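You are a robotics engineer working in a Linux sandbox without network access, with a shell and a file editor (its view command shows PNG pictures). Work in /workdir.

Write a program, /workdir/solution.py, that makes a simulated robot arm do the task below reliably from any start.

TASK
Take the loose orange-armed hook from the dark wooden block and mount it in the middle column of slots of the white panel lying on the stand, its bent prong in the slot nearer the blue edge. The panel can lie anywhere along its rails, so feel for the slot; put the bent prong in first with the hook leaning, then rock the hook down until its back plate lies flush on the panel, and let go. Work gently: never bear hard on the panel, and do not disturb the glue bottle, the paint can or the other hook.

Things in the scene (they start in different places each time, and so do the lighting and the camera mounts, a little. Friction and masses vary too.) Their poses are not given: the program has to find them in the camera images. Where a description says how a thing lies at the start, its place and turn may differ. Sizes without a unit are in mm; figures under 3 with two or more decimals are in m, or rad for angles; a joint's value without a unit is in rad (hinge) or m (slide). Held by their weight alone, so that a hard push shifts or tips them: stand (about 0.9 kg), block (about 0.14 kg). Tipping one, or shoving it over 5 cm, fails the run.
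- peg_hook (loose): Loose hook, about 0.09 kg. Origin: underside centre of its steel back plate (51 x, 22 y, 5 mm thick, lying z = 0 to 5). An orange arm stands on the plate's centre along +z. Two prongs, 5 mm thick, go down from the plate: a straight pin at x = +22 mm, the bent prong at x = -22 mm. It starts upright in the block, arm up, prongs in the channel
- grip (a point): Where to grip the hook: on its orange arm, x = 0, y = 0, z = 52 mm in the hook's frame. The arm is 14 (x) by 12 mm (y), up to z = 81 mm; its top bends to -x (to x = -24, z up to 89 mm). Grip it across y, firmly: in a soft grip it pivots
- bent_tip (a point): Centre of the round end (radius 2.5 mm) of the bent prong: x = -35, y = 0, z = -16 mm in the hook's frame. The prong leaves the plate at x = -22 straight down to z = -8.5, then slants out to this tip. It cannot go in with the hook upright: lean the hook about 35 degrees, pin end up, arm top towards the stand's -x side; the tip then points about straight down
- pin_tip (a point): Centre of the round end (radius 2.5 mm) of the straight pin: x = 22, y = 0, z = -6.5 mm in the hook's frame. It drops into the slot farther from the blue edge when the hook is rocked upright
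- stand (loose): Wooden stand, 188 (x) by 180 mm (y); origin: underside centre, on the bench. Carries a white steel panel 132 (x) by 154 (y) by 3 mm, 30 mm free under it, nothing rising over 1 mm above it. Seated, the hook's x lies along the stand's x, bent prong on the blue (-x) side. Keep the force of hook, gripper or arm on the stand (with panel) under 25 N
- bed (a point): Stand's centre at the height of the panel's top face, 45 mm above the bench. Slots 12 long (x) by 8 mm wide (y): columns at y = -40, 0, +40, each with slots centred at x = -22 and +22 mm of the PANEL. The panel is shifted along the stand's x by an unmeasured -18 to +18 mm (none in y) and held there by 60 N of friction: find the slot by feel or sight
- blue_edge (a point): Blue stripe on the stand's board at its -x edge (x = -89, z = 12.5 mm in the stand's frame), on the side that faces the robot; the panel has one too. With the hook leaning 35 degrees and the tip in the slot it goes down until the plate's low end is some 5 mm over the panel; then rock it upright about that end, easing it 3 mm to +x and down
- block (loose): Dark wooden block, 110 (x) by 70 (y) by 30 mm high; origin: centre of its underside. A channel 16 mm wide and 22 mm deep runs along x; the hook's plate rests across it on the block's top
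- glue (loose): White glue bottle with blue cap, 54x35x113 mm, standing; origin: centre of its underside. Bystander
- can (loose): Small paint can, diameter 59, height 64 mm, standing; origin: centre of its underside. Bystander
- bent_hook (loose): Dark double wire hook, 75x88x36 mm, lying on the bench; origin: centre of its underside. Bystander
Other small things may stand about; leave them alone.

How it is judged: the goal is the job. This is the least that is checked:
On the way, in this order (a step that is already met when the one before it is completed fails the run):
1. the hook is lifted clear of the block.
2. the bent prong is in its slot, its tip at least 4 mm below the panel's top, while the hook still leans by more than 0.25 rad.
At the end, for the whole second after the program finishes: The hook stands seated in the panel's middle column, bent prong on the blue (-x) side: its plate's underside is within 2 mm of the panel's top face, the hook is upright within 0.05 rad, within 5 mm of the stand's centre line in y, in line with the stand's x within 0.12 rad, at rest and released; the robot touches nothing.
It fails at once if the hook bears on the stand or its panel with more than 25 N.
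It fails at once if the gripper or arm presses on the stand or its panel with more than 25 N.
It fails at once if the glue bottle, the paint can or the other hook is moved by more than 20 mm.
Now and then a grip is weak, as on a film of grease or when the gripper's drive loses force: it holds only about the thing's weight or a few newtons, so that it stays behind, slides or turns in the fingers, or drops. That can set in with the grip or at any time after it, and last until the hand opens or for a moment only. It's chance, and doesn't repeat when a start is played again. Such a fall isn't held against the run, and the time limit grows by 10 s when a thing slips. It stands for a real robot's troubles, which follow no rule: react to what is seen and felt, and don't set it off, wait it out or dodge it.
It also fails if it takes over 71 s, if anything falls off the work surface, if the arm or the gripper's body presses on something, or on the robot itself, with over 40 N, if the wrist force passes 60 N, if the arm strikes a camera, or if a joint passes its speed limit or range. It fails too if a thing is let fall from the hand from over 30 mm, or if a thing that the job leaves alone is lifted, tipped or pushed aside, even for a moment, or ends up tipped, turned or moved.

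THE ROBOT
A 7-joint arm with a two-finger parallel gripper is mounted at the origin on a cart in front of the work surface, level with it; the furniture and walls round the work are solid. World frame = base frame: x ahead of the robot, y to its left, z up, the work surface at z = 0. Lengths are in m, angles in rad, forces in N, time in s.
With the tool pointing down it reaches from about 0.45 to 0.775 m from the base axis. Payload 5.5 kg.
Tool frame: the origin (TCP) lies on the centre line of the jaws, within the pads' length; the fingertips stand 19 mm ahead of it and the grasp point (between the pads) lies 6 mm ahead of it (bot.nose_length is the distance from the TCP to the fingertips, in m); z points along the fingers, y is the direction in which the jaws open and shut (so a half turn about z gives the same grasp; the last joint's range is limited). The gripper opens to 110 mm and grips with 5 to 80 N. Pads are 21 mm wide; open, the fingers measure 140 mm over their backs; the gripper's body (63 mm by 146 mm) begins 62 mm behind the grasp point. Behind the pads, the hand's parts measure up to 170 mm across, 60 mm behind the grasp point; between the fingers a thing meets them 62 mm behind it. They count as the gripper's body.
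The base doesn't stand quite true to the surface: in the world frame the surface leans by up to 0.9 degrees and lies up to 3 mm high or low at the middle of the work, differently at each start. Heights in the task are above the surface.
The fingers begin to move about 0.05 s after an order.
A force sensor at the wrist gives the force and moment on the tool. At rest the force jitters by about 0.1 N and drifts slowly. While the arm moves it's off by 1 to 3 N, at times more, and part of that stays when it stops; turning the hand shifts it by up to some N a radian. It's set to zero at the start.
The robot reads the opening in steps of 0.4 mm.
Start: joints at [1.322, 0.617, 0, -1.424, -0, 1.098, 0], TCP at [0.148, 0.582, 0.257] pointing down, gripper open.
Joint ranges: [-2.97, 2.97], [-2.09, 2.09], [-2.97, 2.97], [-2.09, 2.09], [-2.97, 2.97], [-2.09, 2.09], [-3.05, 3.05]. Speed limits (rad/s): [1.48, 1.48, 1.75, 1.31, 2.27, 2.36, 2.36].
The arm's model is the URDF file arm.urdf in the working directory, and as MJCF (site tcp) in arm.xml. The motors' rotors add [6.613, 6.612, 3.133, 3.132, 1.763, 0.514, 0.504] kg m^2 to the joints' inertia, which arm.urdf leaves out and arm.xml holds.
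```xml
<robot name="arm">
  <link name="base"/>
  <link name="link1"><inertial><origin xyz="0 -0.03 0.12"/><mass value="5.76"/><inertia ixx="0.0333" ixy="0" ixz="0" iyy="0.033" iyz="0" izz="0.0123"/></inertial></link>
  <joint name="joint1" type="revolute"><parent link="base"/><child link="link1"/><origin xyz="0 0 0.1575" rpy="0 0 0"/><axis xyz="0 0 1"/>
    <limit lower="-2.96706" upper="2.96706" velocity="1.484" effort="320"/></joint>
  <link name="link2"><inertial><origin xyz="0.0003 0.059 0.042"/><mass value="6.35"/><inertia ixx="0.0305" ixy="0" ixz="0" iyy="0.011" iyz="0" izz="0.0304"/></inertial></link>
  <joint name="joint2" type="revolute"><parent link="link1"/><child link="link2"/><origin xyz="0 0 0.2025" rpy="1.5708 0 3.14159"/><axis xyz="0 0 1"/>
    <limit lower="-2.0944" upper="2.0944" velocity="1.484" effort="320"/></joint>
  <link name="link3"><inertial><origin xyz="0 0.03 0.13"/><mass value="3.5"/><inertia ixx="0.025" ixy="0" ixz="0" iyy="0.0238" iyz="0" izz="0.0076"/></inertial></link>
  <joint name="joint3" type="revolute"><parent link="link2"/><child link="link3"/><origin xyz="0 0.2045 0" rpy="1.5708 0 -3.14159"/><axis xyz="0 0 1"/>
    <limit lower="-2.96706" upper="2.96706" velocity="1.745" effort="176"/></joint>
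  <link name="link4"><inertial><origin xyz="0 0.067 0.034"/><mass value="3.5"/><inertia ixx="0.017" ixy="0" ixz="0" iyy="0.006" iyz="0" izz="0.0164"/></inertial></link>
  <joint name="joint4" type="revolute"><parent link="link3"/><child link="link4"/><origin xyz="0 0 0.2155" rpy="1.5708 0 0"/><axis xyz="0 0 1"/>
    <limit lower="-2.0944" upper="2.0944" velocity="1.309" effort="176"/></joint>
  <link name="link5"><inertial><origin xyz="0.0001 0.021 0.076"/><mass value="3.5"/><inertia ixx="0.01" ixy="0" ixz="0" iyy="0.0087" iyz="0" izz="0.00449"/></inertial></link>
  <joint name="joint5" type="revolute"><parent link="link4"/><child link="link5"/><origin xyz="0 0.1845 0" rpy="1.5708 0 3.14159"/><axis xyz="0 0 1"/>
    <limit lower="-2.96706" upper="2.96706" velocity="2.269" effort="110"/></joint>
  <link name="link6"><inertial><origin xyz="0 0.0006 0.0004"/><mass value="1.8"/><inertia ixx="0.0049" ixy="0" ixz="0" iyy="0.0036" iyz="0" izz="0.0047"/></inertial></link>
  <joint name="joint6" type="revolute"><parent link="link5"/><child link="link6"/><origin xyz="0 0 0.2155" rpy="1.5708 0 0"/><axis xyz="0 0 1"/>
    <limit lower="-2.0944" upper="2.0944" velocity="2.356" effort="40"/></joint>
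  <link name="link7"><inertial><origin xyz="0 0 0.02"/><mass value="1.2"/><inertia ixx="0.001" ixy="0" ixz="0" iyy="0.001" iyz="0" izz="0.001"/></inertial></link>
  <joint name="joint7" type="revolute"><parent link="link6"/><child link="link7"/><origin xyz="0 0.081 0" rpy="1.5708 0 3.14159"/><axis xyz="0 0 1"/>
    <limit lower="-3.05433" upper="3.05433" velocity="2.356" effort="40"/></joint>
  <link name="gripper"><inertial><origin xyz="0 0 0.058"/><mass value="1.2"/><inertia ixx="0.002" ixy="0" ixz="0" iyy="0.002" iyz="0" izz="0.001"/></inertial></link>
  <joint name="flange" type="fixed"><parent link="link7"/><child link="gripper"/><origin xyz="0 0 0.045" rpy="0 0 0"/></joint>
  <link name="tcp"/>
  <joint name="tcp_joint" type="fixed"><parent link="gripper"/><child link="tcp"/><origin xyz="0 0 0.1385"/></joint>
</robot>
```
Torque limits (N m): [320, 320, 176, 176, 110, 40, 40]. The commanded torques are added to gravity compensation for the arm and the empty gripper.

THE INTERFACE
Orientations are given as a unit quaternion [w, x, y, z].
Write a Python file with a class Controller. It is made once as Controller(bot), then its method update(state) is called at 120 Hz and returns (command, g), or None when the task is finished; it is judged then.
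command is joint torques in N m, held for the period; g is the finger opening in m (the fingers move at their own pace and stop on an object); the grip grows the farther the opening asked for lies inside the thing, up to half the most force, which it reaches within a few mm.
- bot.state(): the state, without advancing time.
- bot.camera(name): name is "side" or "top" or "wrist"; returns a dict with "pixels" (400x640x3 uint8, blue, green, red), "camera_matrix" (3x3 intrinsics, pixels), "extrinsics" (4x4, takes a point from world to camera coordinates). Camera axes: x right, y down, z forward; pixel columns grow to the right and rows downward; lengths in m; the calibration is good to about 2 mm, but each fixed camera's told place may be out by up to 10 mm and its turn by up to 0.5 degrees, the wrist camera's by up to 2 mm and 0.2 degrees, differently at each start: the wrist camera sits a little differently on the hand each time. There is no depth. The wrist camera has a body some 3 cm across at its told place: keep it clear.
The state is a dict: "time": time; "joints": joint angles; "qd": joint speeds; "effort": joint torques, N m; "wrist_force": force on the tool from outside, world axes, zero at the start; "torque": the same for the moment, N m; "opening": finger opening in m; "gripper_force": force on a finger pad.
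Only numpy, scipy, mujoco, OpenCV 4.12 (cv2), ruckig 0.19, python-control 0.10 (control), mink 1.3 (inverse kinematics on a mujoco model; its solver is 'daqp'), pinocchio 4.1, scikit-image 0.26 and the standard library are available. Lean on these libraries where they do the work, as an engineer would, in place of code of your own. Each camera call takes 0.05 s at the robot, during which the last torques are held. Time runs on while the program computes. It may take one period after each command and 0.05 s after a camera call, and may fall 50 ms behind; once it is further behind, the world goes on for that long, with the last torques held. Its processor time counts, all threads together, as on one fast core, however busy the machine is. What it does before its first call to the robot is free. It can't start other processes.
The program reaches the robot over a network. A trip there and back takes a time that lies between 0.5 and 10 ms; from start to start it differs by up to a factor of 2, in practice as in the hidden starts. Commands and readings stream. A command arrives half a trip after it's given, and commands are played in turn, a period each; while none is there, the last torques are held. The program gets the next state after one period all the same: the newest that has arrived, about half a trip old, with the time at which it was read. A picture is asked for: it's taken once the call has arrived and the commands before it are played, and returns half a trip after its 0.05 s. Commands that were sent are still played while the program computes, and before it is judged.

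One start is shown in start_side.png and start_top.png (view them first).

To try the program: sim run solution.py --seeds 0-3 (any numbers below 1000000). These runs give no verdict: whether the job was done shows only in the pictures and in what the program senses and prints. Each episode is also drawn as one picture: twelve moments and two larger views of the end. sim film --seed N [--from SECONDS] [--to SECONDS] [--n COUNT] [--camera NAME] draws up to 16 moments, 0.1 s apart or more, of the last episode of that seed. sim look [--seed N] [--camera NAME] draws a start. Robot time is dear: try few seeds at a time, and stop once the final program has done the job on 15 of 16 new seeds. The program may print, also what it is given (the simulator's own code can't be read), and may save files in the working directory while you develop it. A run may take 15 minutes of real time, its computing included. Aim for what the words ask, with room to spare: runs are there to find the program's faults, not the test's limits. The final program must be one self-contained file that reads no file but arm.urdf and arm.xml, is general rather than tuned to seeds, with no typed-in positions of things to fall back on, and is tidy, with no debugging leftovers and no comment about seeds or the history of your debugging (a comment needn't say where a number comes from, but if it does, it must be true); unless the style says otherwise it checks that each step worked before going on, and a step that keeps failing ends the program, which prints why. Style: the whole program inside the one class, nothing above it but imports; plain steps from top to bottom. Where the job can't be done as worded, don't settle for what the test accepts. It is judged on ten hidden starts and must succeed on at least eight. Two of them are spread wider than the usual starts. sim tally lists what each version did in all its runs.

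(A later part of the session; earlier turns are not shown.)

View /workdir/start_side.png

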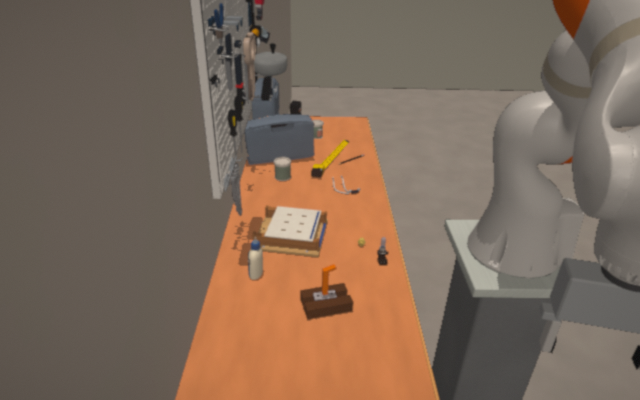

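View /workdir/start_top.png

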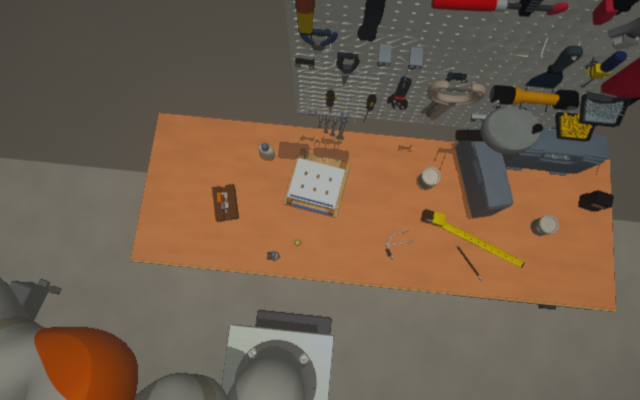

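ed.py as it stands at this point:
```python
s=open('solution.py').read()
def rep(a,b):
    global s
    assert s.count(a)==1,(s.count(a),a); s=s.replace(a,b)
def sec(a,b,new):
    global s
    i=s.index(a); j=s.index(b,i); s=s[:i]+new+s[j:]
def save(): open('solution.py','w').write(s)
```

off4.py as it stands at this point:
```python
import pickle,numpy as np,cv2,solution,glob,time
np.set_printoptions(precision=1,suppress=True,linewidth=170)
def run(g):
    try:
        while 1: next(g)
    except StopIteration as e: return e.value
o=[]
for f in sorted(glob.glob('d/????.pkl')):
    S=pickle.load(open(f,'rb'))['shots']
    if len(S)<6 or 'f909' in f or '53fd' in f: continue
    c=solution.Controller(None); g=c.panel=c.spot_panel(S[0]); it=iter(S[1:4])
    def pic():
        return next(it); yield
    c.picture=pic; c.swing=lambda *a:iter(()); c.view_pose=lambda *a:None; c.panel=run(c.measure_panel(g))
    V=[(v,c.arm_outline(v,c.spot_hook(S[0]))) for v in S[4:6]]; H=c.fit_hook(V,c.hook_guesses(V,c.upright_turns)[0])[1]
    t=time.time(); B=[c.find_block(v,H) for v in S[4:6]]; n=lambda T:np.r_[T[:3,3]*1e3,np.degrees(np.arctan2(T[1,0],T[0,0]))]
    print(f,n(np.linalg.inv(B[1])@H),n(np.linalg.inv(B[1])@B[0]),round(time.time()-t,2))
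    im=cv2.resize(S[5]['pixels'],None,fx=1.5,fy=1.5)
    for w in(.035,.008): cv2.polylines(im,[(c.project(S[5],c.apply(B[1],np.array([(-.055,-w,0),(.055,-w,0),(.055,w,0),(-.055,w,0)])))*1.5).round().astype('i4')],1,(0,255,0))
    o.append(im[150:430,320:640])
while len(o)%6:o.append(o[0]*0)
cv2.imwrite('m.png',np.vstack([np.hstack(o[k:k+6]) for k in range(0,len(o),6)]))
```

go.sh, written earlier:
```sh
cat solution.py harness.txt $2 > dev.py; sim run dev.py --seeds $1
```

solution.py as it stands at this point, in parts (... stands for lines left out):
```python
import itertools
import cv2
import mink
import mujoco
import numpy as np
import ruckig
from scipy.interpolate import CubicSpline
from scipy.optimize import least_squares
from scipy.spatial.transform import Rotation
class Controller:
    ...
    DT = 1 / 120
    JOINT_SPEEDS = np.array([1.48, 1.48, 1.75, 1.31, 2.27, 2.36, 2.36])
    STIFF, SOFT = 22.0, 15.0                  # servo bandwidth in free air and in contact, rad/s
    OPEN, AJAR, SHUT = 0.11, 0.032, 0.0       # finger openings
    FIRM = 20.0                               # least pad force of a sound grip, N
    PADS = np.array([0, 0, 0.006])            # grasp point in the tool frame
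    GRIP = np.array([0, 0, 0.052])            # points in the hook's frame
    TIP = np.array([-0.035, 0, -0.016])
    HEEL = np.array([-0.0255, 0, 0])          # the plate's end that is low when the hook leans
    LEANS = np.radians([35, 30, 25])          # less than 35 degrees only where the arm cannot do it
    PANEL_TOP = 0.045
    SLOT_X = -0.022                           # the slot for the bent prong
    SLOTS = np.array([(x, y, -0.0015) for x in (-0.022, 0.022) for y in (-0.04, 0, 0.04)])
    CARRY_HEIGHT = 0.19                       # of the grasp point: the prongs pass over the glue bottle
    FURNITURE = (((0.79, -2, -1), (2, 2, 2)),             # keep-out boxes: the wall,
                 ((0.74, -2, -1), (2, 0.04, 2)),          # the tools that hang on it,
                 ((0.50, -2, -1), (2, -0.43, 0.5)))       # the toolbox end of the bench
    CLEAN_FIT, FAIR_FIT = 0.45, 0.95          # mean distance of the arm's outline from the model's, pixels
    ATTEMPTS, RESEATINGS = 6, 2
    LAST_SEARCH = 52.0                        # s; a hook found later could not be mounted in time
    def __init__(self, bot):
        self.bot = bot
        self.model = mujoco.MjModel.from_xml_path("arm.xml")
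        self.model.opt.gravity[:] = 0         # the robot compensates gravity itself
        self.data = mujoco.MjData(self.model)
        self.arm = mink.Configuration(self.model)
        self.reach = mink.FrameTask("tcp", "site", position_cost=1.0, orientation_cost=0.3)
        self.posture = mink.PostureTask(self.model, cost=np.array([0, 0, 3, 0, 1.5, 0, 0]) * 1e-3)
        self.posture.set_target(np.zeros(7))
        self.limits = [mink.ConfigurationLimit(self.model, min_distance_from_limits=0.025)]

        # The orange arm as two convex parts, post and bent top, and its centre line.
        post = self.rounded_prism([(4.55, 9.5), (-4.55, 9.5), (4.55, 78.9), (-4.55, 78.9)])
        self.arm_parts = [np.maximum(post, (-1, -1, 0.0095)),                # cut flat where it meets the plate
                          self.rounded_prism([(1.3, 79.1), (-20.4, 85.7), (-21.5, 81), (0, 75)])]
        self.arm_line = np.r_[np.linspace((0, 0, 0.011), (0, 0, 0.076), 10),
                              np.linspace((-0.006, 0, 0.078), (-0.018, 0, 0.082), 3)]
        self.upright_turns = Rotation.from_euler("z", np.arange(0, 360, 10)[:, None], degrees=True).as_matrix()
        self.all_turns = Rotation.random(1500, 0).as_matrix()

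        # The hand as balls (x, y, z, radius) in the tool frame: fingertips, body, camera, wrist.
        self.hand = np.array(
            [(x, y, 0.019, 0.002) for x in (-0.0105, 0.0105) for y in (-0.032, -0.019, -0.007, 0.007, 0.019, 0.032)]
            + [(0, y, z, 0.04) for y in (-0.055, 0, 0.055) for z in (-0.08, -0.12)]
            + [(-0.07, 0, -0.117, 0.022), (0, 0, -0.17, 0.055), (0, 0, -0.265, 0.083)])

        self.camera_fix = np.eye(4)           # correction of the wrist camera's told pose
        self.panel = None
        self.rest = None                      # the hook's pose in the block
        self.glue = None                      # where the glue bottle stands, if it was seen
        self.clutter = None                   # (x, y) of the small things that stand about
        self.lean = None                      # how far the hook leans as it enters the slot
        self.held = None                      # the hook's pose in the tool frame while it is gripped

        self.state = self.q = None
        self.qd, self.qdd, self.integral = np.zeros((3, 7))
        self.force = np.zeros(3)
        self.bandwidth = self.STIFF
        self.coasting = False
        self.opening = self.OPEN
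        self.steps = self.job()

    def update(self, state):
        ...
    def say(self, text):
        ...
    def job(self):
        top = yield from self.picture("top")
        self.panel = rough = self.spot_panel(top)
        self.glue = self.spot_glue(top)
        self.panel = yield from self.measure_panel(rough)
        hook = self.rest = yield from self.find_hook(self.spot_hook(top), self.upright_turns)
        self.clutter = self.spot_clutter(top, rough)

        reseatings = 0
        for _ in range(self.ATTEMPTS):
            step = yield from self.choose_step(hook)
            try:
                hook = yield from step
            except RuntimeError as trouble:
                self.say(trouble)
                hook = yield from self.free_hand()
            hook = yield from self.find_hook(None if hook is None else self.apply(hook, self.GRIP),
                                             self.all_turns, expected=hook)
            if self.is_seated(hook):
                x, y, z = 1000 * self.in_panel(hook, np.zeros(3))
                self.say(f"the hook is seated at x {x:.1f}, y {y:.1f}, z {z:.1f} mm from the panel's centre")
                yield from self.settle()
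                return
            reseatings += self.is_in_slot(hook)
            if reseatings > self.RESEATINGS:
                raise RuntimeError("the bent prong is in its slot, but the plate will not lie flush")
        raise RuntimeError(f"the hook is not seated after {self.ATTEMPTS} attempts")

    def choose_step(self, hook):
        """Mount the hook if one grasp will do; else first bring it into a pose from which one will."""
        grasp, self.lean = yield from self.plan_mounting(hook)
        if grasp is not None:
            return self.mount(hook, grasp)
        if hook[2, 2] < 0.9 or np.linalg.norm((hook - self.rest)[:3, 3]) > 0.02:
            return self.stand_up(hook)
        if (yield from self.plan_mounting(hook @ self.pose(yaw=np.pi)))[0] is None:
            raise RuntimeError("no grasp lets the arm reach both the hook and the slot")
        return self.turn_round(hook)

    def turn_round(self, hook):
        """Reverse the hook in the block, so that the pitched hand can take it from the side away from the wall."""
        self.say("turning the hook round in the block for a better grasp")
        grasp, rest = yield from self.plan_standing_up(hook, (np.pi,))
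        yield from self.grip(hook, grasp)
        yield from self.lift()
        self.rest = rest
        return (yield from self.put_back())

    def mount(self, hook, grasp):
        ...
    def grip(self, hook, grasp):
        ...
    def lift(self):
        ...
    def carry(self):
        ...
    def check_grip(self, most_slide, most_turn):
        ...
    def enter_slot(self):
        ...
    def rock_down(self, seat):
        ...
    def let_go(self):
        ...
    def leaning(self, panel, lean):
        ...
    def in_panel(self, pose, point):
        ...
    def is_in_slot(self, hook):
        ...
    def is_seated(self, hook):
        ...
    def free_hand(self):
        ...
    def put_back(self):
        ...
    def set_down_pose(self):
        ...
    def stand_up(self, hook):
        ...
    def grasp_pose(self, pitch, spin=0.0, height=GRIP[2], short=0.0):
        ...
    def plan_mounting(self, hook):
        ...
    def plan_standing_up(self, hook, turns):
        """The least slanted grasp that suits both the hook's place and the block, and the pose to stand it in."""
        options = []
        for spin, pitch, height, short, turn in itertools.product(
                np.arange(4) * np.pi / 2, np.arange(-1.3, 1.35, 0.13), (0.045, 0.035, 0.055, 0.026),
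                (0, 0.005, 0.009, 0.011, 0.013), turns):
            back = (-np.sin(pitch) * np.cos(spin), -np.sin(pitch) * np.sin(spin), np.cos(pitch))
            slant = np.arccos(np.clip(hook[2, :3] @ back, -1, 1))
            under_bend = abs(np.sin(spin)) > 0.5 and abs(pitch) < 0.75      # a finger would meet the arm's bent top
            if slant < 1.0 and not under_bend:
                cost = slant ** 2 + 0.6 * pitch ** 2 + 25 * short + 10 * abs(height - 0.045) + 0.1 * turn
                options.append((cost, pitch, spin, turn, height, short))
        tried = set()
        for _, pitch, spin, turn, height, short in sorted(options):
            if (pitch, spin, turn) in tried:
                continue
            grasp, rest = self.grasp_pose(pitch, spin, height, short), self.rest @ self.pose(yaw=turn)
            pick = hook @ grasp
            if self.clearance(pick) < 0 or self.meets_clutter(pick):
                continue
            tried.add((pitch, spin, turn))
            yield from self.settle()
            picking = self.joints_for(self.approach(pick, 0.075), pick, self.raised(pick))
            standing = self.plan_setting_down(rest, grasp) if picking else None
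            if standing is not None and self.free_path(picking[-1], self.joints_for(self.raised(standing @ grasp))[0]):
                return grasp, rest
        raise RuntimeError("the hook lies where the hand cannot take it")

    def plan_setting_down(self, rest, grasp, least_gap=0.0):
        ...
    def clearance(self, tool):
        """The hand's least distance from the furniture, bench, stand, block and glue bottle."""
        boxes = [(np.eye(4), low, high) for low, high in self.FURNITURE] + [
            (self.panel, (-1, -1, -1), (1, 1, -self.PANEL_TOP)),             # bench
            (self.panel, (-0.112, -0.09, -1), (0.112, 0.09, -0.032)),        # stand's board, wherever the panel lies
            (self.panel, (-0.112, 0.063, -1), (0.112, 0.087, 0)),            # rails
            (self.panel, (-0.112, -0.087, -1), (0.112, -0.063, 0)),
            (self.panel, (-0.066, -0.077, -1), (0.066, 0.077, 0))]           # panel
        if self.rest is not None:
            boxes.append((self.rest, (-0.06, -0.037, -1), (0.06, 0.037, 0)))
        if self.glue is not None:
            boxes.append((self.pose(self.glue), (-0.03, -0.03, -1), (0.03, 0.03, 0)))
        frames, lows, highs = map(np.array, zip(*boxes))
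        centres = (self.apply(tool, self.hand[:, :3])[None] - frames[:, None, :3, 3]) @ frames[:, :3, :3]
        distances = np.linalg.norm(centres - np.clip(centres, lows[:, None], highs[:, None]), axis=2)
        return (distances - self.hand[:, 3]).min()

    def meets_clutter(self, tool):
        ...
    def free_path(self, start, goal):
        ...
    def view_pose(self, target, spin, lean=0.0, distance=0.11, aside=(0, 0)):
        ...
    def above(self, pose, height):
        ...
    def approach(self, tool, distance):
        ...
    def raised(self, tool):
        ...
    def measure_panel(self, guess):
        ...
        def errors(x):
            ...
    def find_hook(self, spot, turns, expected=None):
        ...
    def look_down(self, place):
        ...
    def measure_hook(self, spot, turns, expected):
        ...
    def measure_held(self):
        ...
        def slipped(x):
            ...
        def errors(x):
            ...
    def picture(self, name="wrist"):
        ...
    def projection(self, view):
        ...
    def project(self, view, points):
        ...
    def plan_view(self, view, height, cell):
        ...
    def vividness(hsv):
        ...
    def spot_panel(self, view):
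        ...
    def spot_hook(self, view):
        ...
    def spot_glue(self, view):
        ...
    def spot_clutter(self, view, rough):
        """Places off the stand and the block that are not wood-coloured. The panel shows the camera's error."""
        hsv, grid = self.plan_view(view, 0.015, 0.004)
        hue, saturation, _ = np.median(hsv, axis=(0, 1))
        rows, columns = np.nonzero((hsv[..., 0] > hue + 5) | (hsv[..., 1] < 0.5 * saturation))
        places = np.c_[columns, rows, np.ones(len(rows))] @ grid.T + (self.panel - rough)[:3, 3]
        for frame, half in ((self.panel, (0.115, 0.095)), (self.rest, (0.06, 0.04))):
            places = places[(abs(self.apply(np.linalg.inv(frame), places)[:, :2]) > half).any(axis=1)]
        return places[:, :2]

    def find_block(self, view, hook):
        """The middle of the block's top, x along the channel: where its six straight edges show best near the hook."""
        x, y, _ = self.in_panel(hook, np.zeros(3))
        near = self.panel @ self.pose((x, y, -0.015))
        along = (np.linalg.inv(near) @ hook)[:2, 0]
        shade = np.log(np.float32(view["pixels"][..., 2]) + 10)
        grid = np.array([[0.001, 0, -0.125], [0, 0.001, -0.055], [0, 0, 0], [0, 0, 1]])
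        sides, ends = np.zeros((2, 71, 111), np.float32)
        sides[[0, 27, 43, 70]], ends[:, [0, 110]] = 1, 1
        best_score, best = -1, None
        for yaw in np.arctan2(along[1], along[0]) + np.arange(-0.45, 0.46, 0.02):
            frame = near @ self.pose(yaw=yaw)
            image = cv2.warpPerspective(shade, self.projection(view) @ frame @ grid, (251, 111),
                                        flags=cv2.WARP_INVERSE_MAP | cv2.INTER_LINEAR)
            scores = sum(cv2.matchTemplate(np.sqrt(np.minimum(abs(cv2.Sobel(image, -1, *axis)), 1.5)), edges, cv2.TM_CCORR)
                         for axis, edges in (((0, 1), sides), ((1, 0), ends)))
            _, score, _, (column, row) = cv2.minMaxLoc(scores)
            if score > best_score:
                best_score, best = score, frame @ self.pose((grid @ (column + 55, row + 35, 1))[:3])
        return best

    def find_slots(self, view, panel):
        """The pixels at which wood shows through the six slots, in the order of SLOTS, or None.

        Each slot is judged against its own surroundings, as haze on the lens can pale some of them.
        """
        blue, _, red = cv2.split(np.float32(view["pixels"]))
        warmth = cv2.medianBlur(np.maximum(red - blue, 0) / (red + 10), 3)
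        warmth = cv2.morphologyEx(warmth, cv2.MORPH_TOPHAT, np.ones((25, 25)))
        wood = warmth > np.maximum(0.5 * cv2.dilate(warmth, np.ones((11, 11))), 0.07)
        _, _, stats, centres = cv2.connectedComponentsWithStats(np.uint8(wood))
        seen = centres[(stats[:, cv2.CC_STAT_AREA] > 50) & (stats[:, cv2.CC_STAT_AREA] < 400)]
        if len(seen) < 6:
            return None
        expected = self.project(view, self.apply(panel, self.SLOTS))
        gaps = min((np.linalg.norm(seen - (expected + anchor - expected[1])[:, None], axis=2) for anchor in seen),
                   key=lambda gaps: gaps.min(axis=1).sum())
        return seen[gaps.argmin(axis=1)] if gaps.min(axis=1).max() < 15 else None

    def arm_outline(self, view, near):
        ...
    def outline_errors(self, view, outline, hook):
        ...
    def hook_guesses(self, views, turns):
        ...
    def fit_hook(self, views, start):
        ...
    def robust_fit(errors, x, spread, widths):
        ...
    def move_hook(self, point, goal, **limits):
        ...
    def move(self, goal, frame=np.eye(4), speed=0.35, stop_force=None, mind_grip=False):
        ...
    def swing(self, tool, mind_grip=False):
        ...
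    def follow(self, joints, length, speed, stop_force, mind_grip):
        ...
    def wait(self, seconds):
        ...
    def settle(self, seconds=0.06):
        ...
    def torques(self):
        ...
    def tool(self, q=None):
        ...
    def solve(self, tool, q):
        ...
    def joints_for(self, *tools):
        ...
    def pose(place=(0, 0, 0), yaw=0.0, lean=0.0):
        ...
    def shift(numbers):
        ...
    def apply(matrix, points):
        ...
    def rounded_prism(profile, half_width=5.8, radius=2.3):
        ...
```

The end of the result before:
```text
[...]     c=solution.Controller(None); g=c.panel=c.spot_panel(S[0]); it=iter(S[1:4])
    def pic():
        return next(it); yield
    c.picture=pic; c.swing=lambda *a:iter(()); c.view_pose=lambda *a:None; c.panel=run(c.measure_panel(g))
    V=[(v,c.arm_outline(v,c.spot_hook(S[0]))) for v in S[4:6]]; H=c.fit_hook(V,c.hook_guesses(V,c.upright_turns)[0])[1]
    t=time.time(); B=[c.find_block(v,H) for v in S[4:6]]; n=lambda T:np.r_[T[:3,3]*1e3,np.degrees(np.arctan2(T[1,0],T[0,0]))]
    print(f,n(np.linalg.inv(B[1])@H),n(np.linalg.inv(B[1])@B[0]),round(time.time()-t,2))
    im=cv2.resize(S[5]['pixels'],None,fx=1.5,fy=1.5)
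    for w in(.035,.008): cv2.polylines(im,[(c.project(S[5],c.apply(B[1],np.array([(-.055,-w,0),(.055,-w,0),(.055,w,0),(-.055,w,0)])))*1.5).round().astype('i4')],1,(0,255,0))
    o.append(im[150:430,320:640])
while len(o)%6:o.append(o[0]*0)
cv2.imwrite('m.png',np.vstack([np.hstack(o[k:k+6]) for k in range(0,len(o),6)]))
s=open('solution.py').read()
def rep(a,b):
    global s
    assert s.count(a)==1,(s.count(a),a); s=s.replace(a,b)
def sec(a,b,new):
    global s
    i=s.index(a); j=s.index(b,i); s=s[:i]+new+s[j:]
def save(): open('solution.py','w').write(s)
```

```bash
cd /workdir && cp solution.py v4.py && python - <<'E'
from ed import *
sec('    def find_block(self','    def find_slots(self','''    def find_block(self, view, hook):
        """The middle of the block's top, x along the channel: where its six straight edges show best near the hook."""
        x, y, _ = self.in_panel(hook, np.zeros(3))
        near = self.panel @ self.pose((x, y, -0.015))
        along = (np.linalg.inv(near) @ hook)[:2, 0]
        shade = np.log(np.float32(view["pixels"][..., 2]) + 10)
        grid = np.array([[0.001, 0, -0.125], [0, 0.001, -0.055], [0, 0, 0], [0, 0, 1]])
        best_score, best = -1, None
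        for yaw in np.arctan2(along[1], along[0]) + np.arange(-0.45, 0.46, 0.02):
            frame = near @ self.pose(yaw=yaw)
            image = cv2.warpPerspective(shade, self.projection(view) @ frame @ grid, (251, 111),
                                        flags=cv2.WARP_INVERSE_MAP | cv2.INTER_LINEAR)
            sides, ends = (cv2.boxFilter(np.sqrt(np.minimum(abs(cv2.Sobel(image, -1, *axis)), 1.5)), -1, size,
                                         anchor=(0, 0), normalize=False)
                           for axis, size in (((0, 1), (111, 1)), ((1, 0), (1, 71))))
            scores = (sum(sides[row:row + 41, :141] for row in (0, 27, 43, 70))
                      + sum(ends[:41, column:column + 141] for column in (0, 110)))
            _, score, _, (column, row) = cv2.minMaxLoc(scores)
            if score > best_score:
                best_score, best = score, frame @ self.pose((grid @ (column + 55, row + 35, 1))[:3])
        return best

''')
rep('''        self.clutter = self.spot_clutter(top, rough)
''','''        self.block = self.find_block((yield from self.picture()), hook)
        self.clutter = self.spot_clutter(top, rough)
''')
rep('''        self.rest = None                      # the hook's pose in the block
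''','''        self.block = None                     # the middle of the block's top, x along the channel
        self.rest = None                      # the hook's pose in the block
''')
rep("self.rest @ self.pose(yaw=turn)","self.block @ self.pose(yaw=turn)")
rep('''        grasp, rest = yield from self.plan_standing_up(hook, (np.pi,))
''','''        turn = np.pi if hook[:3, 0] @ self.block[:3, 0] > 0 else 0
        grasp, rest = yield from self.plan_standing_up(hook, (turn,))
''')
rep('''        if (yield from self.plan_mounting(hook @ self.pose(yaw=np.pi)))[0] is None:
            raise RuntimeError("no grasp lets the arm reach both the hook and the slot")
        return self.turn_round(hook)

    def turn_round(self, hook):''','''        turn = np.pi if hook[:3, 0] @ self.block[:3, 0] > 0 else 0
        if (yield from self.plan_mounting(self.block @ self.pose(yaw=turn)))[0] is None:
            raise RuntimeError("no grasp lets the arm reach both the hook and the slot")
        return self.turn_round(hook, turn)

    def turn_round(self, hook, turn):''')
rep('''        turn = np.pi if hook[:3, 0] @ self.block[:3, 0] > 0 else 0
        grasp, rest = yield''','''        grasp, rest = yield''')
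rep('''        if self.rest is not None:
            boxes.append((self.rest, (-0.06, -0.037, -1), (0.06, 0.037, 0)))''','''        if self.block is not None:
            boxes.append((self.block, (-0.057, -0.037, -1), (0.057, 0.037, 0)))''')
rep("(self.rest, (0.06, 0.04))","(self.block, (0.06, 0.04))")
save()
E
python off4.py; cat harness.txt drop.txt
```

```text
d/1e4f.pkl [ 6.  -2.   1.1  0.6] [ 0. -2.  0.  0.] 0.07
d/277b.pkl [-12.    0.   -0.7  -0.6] [ 0.  0.  0. -0.] 0.07
d/2791.pkl [-8.  -1.   1.1 -0.6] [ 0. -1.  0. -0.] 0.07
d/2dc5.pkl [-7.   0.   0.2  2.9] [-0.   0.1  0.   1.1] 0.07
d/3295.pkl [-3.  -1.   0.2  0.6] [ 0. -1.  0.  0.] 0.07
d/3718.pkl [-5.  -0.  -0.3 -1.7] [ 0.  -0.9  0.   1.1] 0.07
d/3e75.pkl [ 39.   -6.    0.2 -14.3] [ 0.  0.  0. -0.] 0.07
d/403a.pkl [ 6.  -1.  -1.8  1.7] [ 0. -2. -0.  0.] 0.07
d/43d3.pkl [-11.   -1.   -0.4   1.7] [ 0.  -1.8  0.   1.1] 0.07
d/47f8.pkl [-5.  -1.  -0.8  0.6] [ 0. -2.  0.  0.] 0.07
d/76a2.pkl [52.  -5.  -0.8 -5.2] [0. 0. 0. 0.] 0.07
d/7a5d.pkl [-5.  -0.   0.9 -0.6] [1.  0.1 0.  1.1] 0.07
d/8341.pkl [ 6.  -1.  -0.3 -0.6] [ 1.  -0.9  0.  -1.1] 0.07
d/8b63.pkl [ 4.  -1.  -0.1  0.6] [ 0. -1.  0. -0.] 0.07
d/9e3d.pkl [ 9.  -0.  -0.4 -0.6] [-1. -0.  0. -0.] 0.07
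d/9f90.pkl [ 0.   0.   0.2 -2.9] [-1.   0.   0.  -1.1] 0.07
d/b5cf.pkl [ 1.   0.   1.  -1.7] [-1. -1.  0. -0.] 0.07
d/bf57.pkl [7.  0.  0.5 1.7] [-1.  0.  0. -0.] 0.07
d/cf86.pkl [-5.  -1.   0.1  0.6] [-0. -1.  0.  0.] 0.07
d/d2f9.pkl [ 1.  -1.  -1.   0.6] [-1.  -2.   0.   1.1] 0.07
d/db62.pkl [ 1.  -1.  -0.6  0.6] [ 0. -1.  0. -0.] 0.07

import pickle, zlib
Base=Controller
class Controller(Base):
    def __init__(s,bot):
        np.set_printoptions(precision=2,suppress=True,linewidth=170)
        s.log=[];s.shots=[];s.tag=None; Base.__init__(s,bot)
    def picture(s,name='wrist',*a,**k):
        v=yield from Base.picture(s,name,*a,**k)
        if s.tag is None: s.tag='%04x'%(zlib.crc32(v['extrinsics'].round(3).tobytes())&0xffff); print('tag',s.tag)
        s.shots.append(dict(v,t=s.state['time'],fix=s.camera_fix.copy())); return v
    def update(s,st):
        r=None
        try:
            r=Base.update(s,st)
            if r is not None: s.log.append(np.r_[st['time'],s.q-s.DT*s.qd,st['joints'],st['qd'],r[0],st['wrist_force'],st['torque'],st['opening'],st['gripper_force']])
        finally:
            if (r is None) and s.tag: pickle.dump(dict(log=s.log,shots=s.shots),open(f'd/{s.tag}.pkl','wb'))
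        return r
    def num(s,T): return np.r_[T[:3,3]*1e3,np.degrees(Rotation.from_matrix(T[:3,:3]).as_rotvec())].round(1)
    def measure_held(s):
        b=s.held; yield from Base.measure_held(s)
        if s.held is not b: s.say(f'  held moved {s.num(np.linalg.inv(b)@s.held)} gf {s.state["gripper_force"]:.1f}')
    def find_hook(s,*a,**k):
        h=yield from Base.find_hook(s,*a,**k); s.say(f'  hook {s.num(h)} rel {s.num(np.linalg.inv(s.panel)@h)} miss {s.miss:.2f}'); return h
    def fit_hook(s,*a):
        r=Base.fit_hook(s,*a); s.miss=r[0]; return r
    def grip(s,hook,grasp):
        s.say(f'  grasp {grasp[:3,2]} {grasp[:3,1]} panel {s.num(s.panel)} glue {s.glue} lean {s.lean}'); yield from Base.grip(s,hook,grasp)
    dropped=False
    def carry(s):
        if s.dropped:
            yield from Base.carry(s); return
        s.dropped=True; k=int(s.tag,16)+(s.tag in("277b","b5cf")); rng=np.random.default_rng(k)
        if k%2: p=s.apply(s.panel,np.array([0.0,0.02*rng.choice([-1,1]),.024]))
        else:
            p=(s.rest[:3,3]*.55+s.panel[:3,3]*.45); p[2]=.024
        T=s.pose(p,rng.uniform(-.7,.7))@s.shift([0,0,0,rng.uniform(-.3,.3),0,0])
        s.say(f'TEST lay down on {"panel" if k%2 else "bench"}')
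        yield from s.swing(s.raised(T@np.linalg.inv(s.held))); yield from s.move(T,s.held,speed=.15,stop_force=8)
        s.opening=.1; yield from s.wait(.8); yield from s.move(s.raised(s.tool())); s.opening=0; yield from s.wait(.5)
        raise RuntimeError('TEST drop')
```

```bash
cd /workdir && python - <<'E'
from ed import *
rep('''(column + 55, row + 35, 1))[:3])
        return best
''','''(column + 55, row + 35, 1))[:3])

        # The hook is measured more finely than these edges, so the centre line may move a little towards it.
        return best @ self.pose((0, np.clip((np.linalg.inv(best) @ hook)[1, 3], -0.0015, 0.0015), 0))
''')
save()
E
sh go.sh 221,5 force.txt | grep -v -e printed; sh go.sh 407 | grep -v printed
```

```text
seed 221: ran (51.01 s, 0.66 s of it while the program computed)
  peaks (forces smoothed over 0.04 s; joint_speed as a share of its limit): {'wrist_N': 7.74, 'joint_speed': 0.65}
    tag 76a2
      9.3 s    hook [ 566.1 -299.8   27.1  -15.2    8.3   -9.8] rel [ -84.6 -531.6  -15.4  -14.6    8.7  -13.6] miss 0.18
      9.7 s  turning the hook round in the block for a better grasp
      9.7 s    grasp [ 0.13 -0.   -0.99] [-0. -1.  0.] panel [615.5 236.4  39.4  -0.3   0.2   3.8] glue [0.72 0.04 0.11] lean None
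     16.2 s  the hook is felt in the fingers but is seen poorly
     27.8 s    hook [ 513.2 -291.1   28.6    0.9    0.7  174.3] rel [-136.8 -519.6  -14.     0.7    0.2  170.5] miss 0.33
     27.9 s    grasp [-0.14  0.   -0.99] [0. 1. 0.] panel [615.5 236.4  39.4  -0.3   0.2   3.8] glue [0.72 0.04 0.11] lean 0.6108652381980153
     39.3 s  the hook is felt in the fingers but is seen poorly
     42.9 s  the hook is felt in the fingers but is seen poorly
     49.6 s    hook [615.9 236.4  39.6  -0.5   0.    4.2] rel [ 0.4 -0.   0.3 -0.2 -0.1  0.5] miss 0.22
     49.6 s  the hook is seated at x 0.4, y -0.0, z 0.3 mm from the panel's centre
seed 5: ran (50.67 s, 0.69 s of it while the program computed)
  peaks (forces smoothed over 0.04 s; joint_speed as a share of its limit): {'wrist_N': 8.12, 'joint_speed': 0.65}
    tag 3e75
      9.0 s    hook [611.3 -69.2  28.6   0.8   0.4 -24.1] rel [ -51.7 -345.2  -14.5   -0.     0.2  -32.3] miss 0.29
      9.3 s  turning the hook round in the block for a better grasp
      9.4 s    grasp [ 0.  0. -1.] [0. 1. 0.] panel [613.2 279.6  48.3   0.8  -0.1   8.2] glue [0.69 0.02 0.11] lean None
     27.4 s    hook [572.5 -58.1  29.    0.5  -0.8 169.2] rel [ -88.5 -328.7  -14.3    0.4    0.3  161. ] miss 0.28
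     27.6 s    grasp [-0.14  0.   -0.99] [0. 1. 0.] panel [613.2 279.6  48.3   0.8  -0.1   8.2] glue [0.69 0.02 0.11] lean 0.6108652381980153
     49.2 s    hook [613.8 279.7  48.2   0.7  -0.    9.4] rel [ 0.7  0.  -0.1 -0.2  0.   1.2] miss 0.11
     49.2 s  the hook is seated at x 0.7, y 0.0, z -0.1 mm from the panel's centre
seed 5 drawn, picture: /workdir/pics/film_97_5.png
seed 221 drawn, picture: /workdir/pics/film_97_221.png
2 run
seed 407: ran (66.3 s, 0.68 s of it while the program computed)
  peaks (forces smoothed over 0.04 s; joint_speed as a share of its limit): {'wrist_N': 5.31, 'joint_speed': 0.65}
    tag 2dc5
      9.4 s    hook [638.7  73.1  28.6  -0.5  -0.4  16.9] rel [183.2 240.2 -15.4  -0.3  -0.   14. ] miss 0.26
     10.8 s  turning the hook round in the block for a better grasp
     10.9 s    grasp [ 0.  0. -1.] [0. 1. 0.] panel [ 468.1 -176.2   43.7   -0.2   -0.3    3. ] glue [ 0.73 -0.01  0.11] lean None
     16.2 s  the grip went weak
     16.4 s    held moved [ 0.3  0.  -3.9  0.   0.7  0. ] gf 40.0
     23.8 s    hook [639.3  73.4  28.6  -0.4  -0.3  17.5] rel [183.8 240.5 -15.4  -0.2   0.1  14.5] miss 0.20
     25.0 s  turning the hook round in the block for a better grasp
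     25.1 s    grasp [ 0.  0. -1.] [0. 1. 0.] panel [ 468.1 -176.2   43.7   -0.2   -0.3    3. ] glue [ 0.73 -0.01  0.11] lean None
     42.0 s    hook [ 645.3   74.8   28.7    0.1   -0.6 -165.6] rel [ 189.8  241.6  -15.3   -0.4   -0.3 -168.5] miss 0.19
     42.6 s    grasp [-0.58  0.   -0.81] [0. 1. 0.] panel [ 468.1 -176.2   43.7   -0.2   -0.3    3. ] glue [ 0.73 -0.01  0.11] lean 0.6108652381980153
     64.9 s    hook [ 468.  -176.2   43.7   -0.4   -0.3    2.5] rel [-0.  -0.   0.  -0.2  0.1 -0.4] miss 0.13
     64.9 s  the hook is seated at x -0.0, y -0.0, z 0.0 mm from the panel's centre
seed 407 drawn, picture: /workdir/pics/film_98_407.png
1 run
```

```bash
cd /workdir && md5sum solution.py && sim run solution.py --seeds 500-507 | grep -v -e printed
```

```text
9c11c4f1efb493841f493c41872143cb  solution.py
seed 500: ran (31.45 s, 0.51 s of it while the program computed)
  peaks (forces smoothed over 0.04 s; joint_speed as a share of its limit): {'wrist_N': 4.09, 'joint_speed': 0.65}
     30.0 s  the hook is seated at x 0.7, y -0.1, z 0.5 mm from the panel's centre
seed 501: stopped at 71.00 s: out of time (71.0 s, 0.86 s of it while the program computed)
  peaks (forces smoothed over 0.04 s; joint_speed as a share of its limit): {'wrist_N': 4.35, 'joint_speed': 0.66}
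     14.4 s  the grip went weak
     31.8 s  the grip went weak
     46.7 s  the grip went weak
seed 502: ran (32.24 s, 0.35 s of it while the program computed)
  peaks (forces smoothed over 0.04 s; joint_speed as a share of its limit): {'wrist_N': 3.45, 'joint_speed': 0.65}
     30.8 s  the hook is seated at x 0.8, y -0.4, z -0.4 mm from the panel's centre
seed 503: ran (30.92 s, 0.63 s of it while the program computed)
  peaks (forces smoothed over 0.04 s; joint_speed as a share of its limit): {'wrist_N': 4.31, 'joint_speed': 0.65}
     29.5 s  the hook is seated at x 0.6, y 0.2, z 0.1 mm from the panel's centre
seed 504: ran (31.26 s, 0.49 s of it while the program computed)
  peaks (forces smoothed over 0.04 s; joint_speed as a share of its limit): {'wrist_N': 4.68, 'joint_speed': 0.65}
     29.8 s  the hook is seated at x 0.5, y -0.1, z 0.1 mm from the panel's centre
seed 505: ran (31.38 s, 0.59 s of it while the program computed)
  peaks (forces smoothed over 0.04 s; joint_speed as a share of its limit): {'wrist_N': 4.07, 'joint_speed': 0.65}
     30.0 s  the hook is seated at x 0.6, y -0.0, z -0.1 mm from the panel's centre
seed 506: ran (29.22 s, 0.35 s of it while the program computed)
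  peaks (forces smoothed over 0.04 s; joint_speed as a share of its limit): {'wrist_N': 4.59, 'joint_speed': 0.65}
      9.7 s  the arm's reach allows a lean of only 25 degrees
     27.8 s  the hook is seated at x 0.3, y 0.2, z 0.4 mm from the panel's centre
seed 507: ran (39.95 s, 0.58 s of it while the program computed)
  peaks (forces smoothed over 0.04 s; joint_speed as a share of its limit): {'wrist_N': 3.68, 'joint_speed': 0.65}
     13.6 s  the grip went weak
     38.5 s  the hook is seated at x 0.8, y 0.3, z 0.2 mm from the panel's centre
seed 500 drawn, picture: /workdir/pics/film_106_500.png
seed 501 drawn, picture: /workdir/pics/film_106_501.png
seed 502 drawn, picture: /workdir/pics/film_106_502.png
seed 503 drawn, picture: /workdir/pics/film_106_503.png
seed 504 drawn, picture: /workdir/pics/film_106_504.png
seed 505 drawn, picture: /workdir/pics/film_106_505.png
seed 506 drawn, picture: /workdir/pics/film_106_506.png
seed 507 drawn, picture: /workdir/pics/film_106_507.png
8 run
```

View /workdir/pics/film_106_501.png

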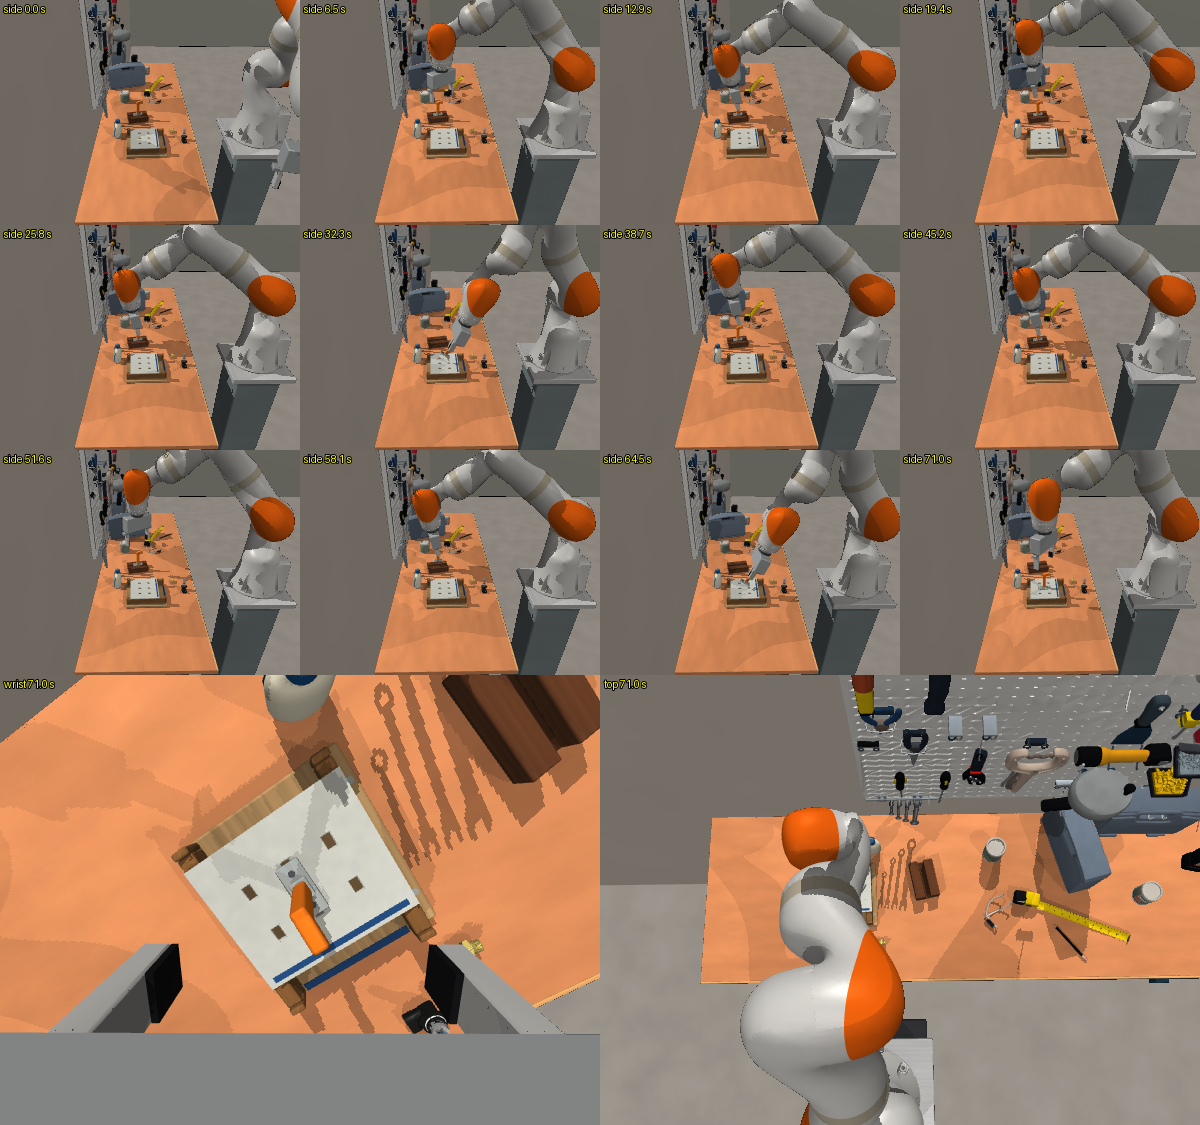

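```bash
cd /workdir && python - <<'E'
import pickle,glob,numpy as np
for f in sorted(glob.glob('d/????.pkl')):
    L=np.array(pickle.load(open(f,'rb'))['log'])
    if L.ndim<2: continue
    t,o,g=L[:,0],L[:,-2],L[:,-1]
    w=(o<0.016)&(o>0.008)&(g<20)
    i=0;out=[]
    while i<len(t):
        if w[i]:
            j=i
            while j<len(t)-1 and w[j]: j+=1
            if t[j]-t[i]>0.09: out.append((round(t[i],1),round(t[j]-t[i],2),round(np.median(g[i:j]),1),'back' if g[min(j+12,len(t)-1)]>20 else 'opened'))
            i=j
        i+=1
    if out: print(f,[tuple(map(str,x)) for x in out])
E
sim tally | tail -15
```

```text
d/2dc5.pkl [('16.0', '0.09', '6.3', 'back')]
d/3718.pkl [('22.0', '4.99', '3.2', 'opened')]
d/43d3.pkl [('29.3', '0.42', '2.7', 'opened')]
d/47f8.pkl [('15.6', '6.07', '0.7', 'opened')]
d/8341.pkl [('13.7', '1.42', '11.5', 'opened'), ('27.6', '6.36', '0.7', 'opened')]
d/8b63.pkl [('14.5', '2.35', '19.7', 'opened')]
d/9e3d.pkl [('17.6', '0.16', '0.0', 'back')]
d/bf57.pkl [('48.2', '1.53', '5.7', 'opened')]
versions 1-11: 48 runs
version 12, solution.py: 16 runs, on seeds 108-115,203,205,214-215,221,224,233,235; peak wrist force 12 N, highest fall 0 mm, largest shift of a thing to be left alone 1 mm
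version 13, solution.py: 10 runs, on seeds 106,221,300-307; peak wrist force 20 N, highest fall 0 mm, largest shift of a thing to be left alone 1 mm
version 14, dev.py: 3 runs, on seeds 11,13,19; peak wrist force 4 N, highest fall 3 mm, largest shift of a thing to be left alone 1 mm
version 15, dev.py: 1 runs, on seeds 301; peak wrist force 5 N, highest fall 0 mm, largest shift of a thing to be left alone 1 mm
version 16, dev.py: 3 runs, on seeds 4,15,301; peak wrist force 5 N, highest fall 0 mm, largest shift of a thing to be left alone 1 mm
version 17, solution.py: 8 runs, on seeds 400-407; peak wrist force 8 N, highest fall 791 mm, largest shift of a thing to be left alone 878 mm
version 18, dev.py: 1 runs, on seeds 407; peak wrist force 3 N, highest fall 0 mm, largest shift of a thing to be left alone 1 mm
version 19, dev.py: 3 runs, on seeds 102,108,407; peak wrist force 8 N, highest fall 0 mm, largest shift of a thing to be left alone 1 mm
version 20, dev.py: 2 runs, on seeds 5,221; peak wrist force 8 N, highest fall 1 mm, largest shift of a thing to be left alone 1 mm
version 21, dev.py: 2 runs, on seeds 5,221; peak wrist force 8 N, highest fall 0 mm, largest shift of a thing to be left alone 1 mm
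version 22, dev.py: 1 runs, on seeds 407; peak wrist force 5 N, highest fall 0 mm, largest shift of a thing to be left alone 1 mm
version 23, solution.py as it stands: 8 runs, on seeds 500-507; peak wrist force 5 N, highest fall 0 mm, largest shift of a thing to be left alone 1 mm
```

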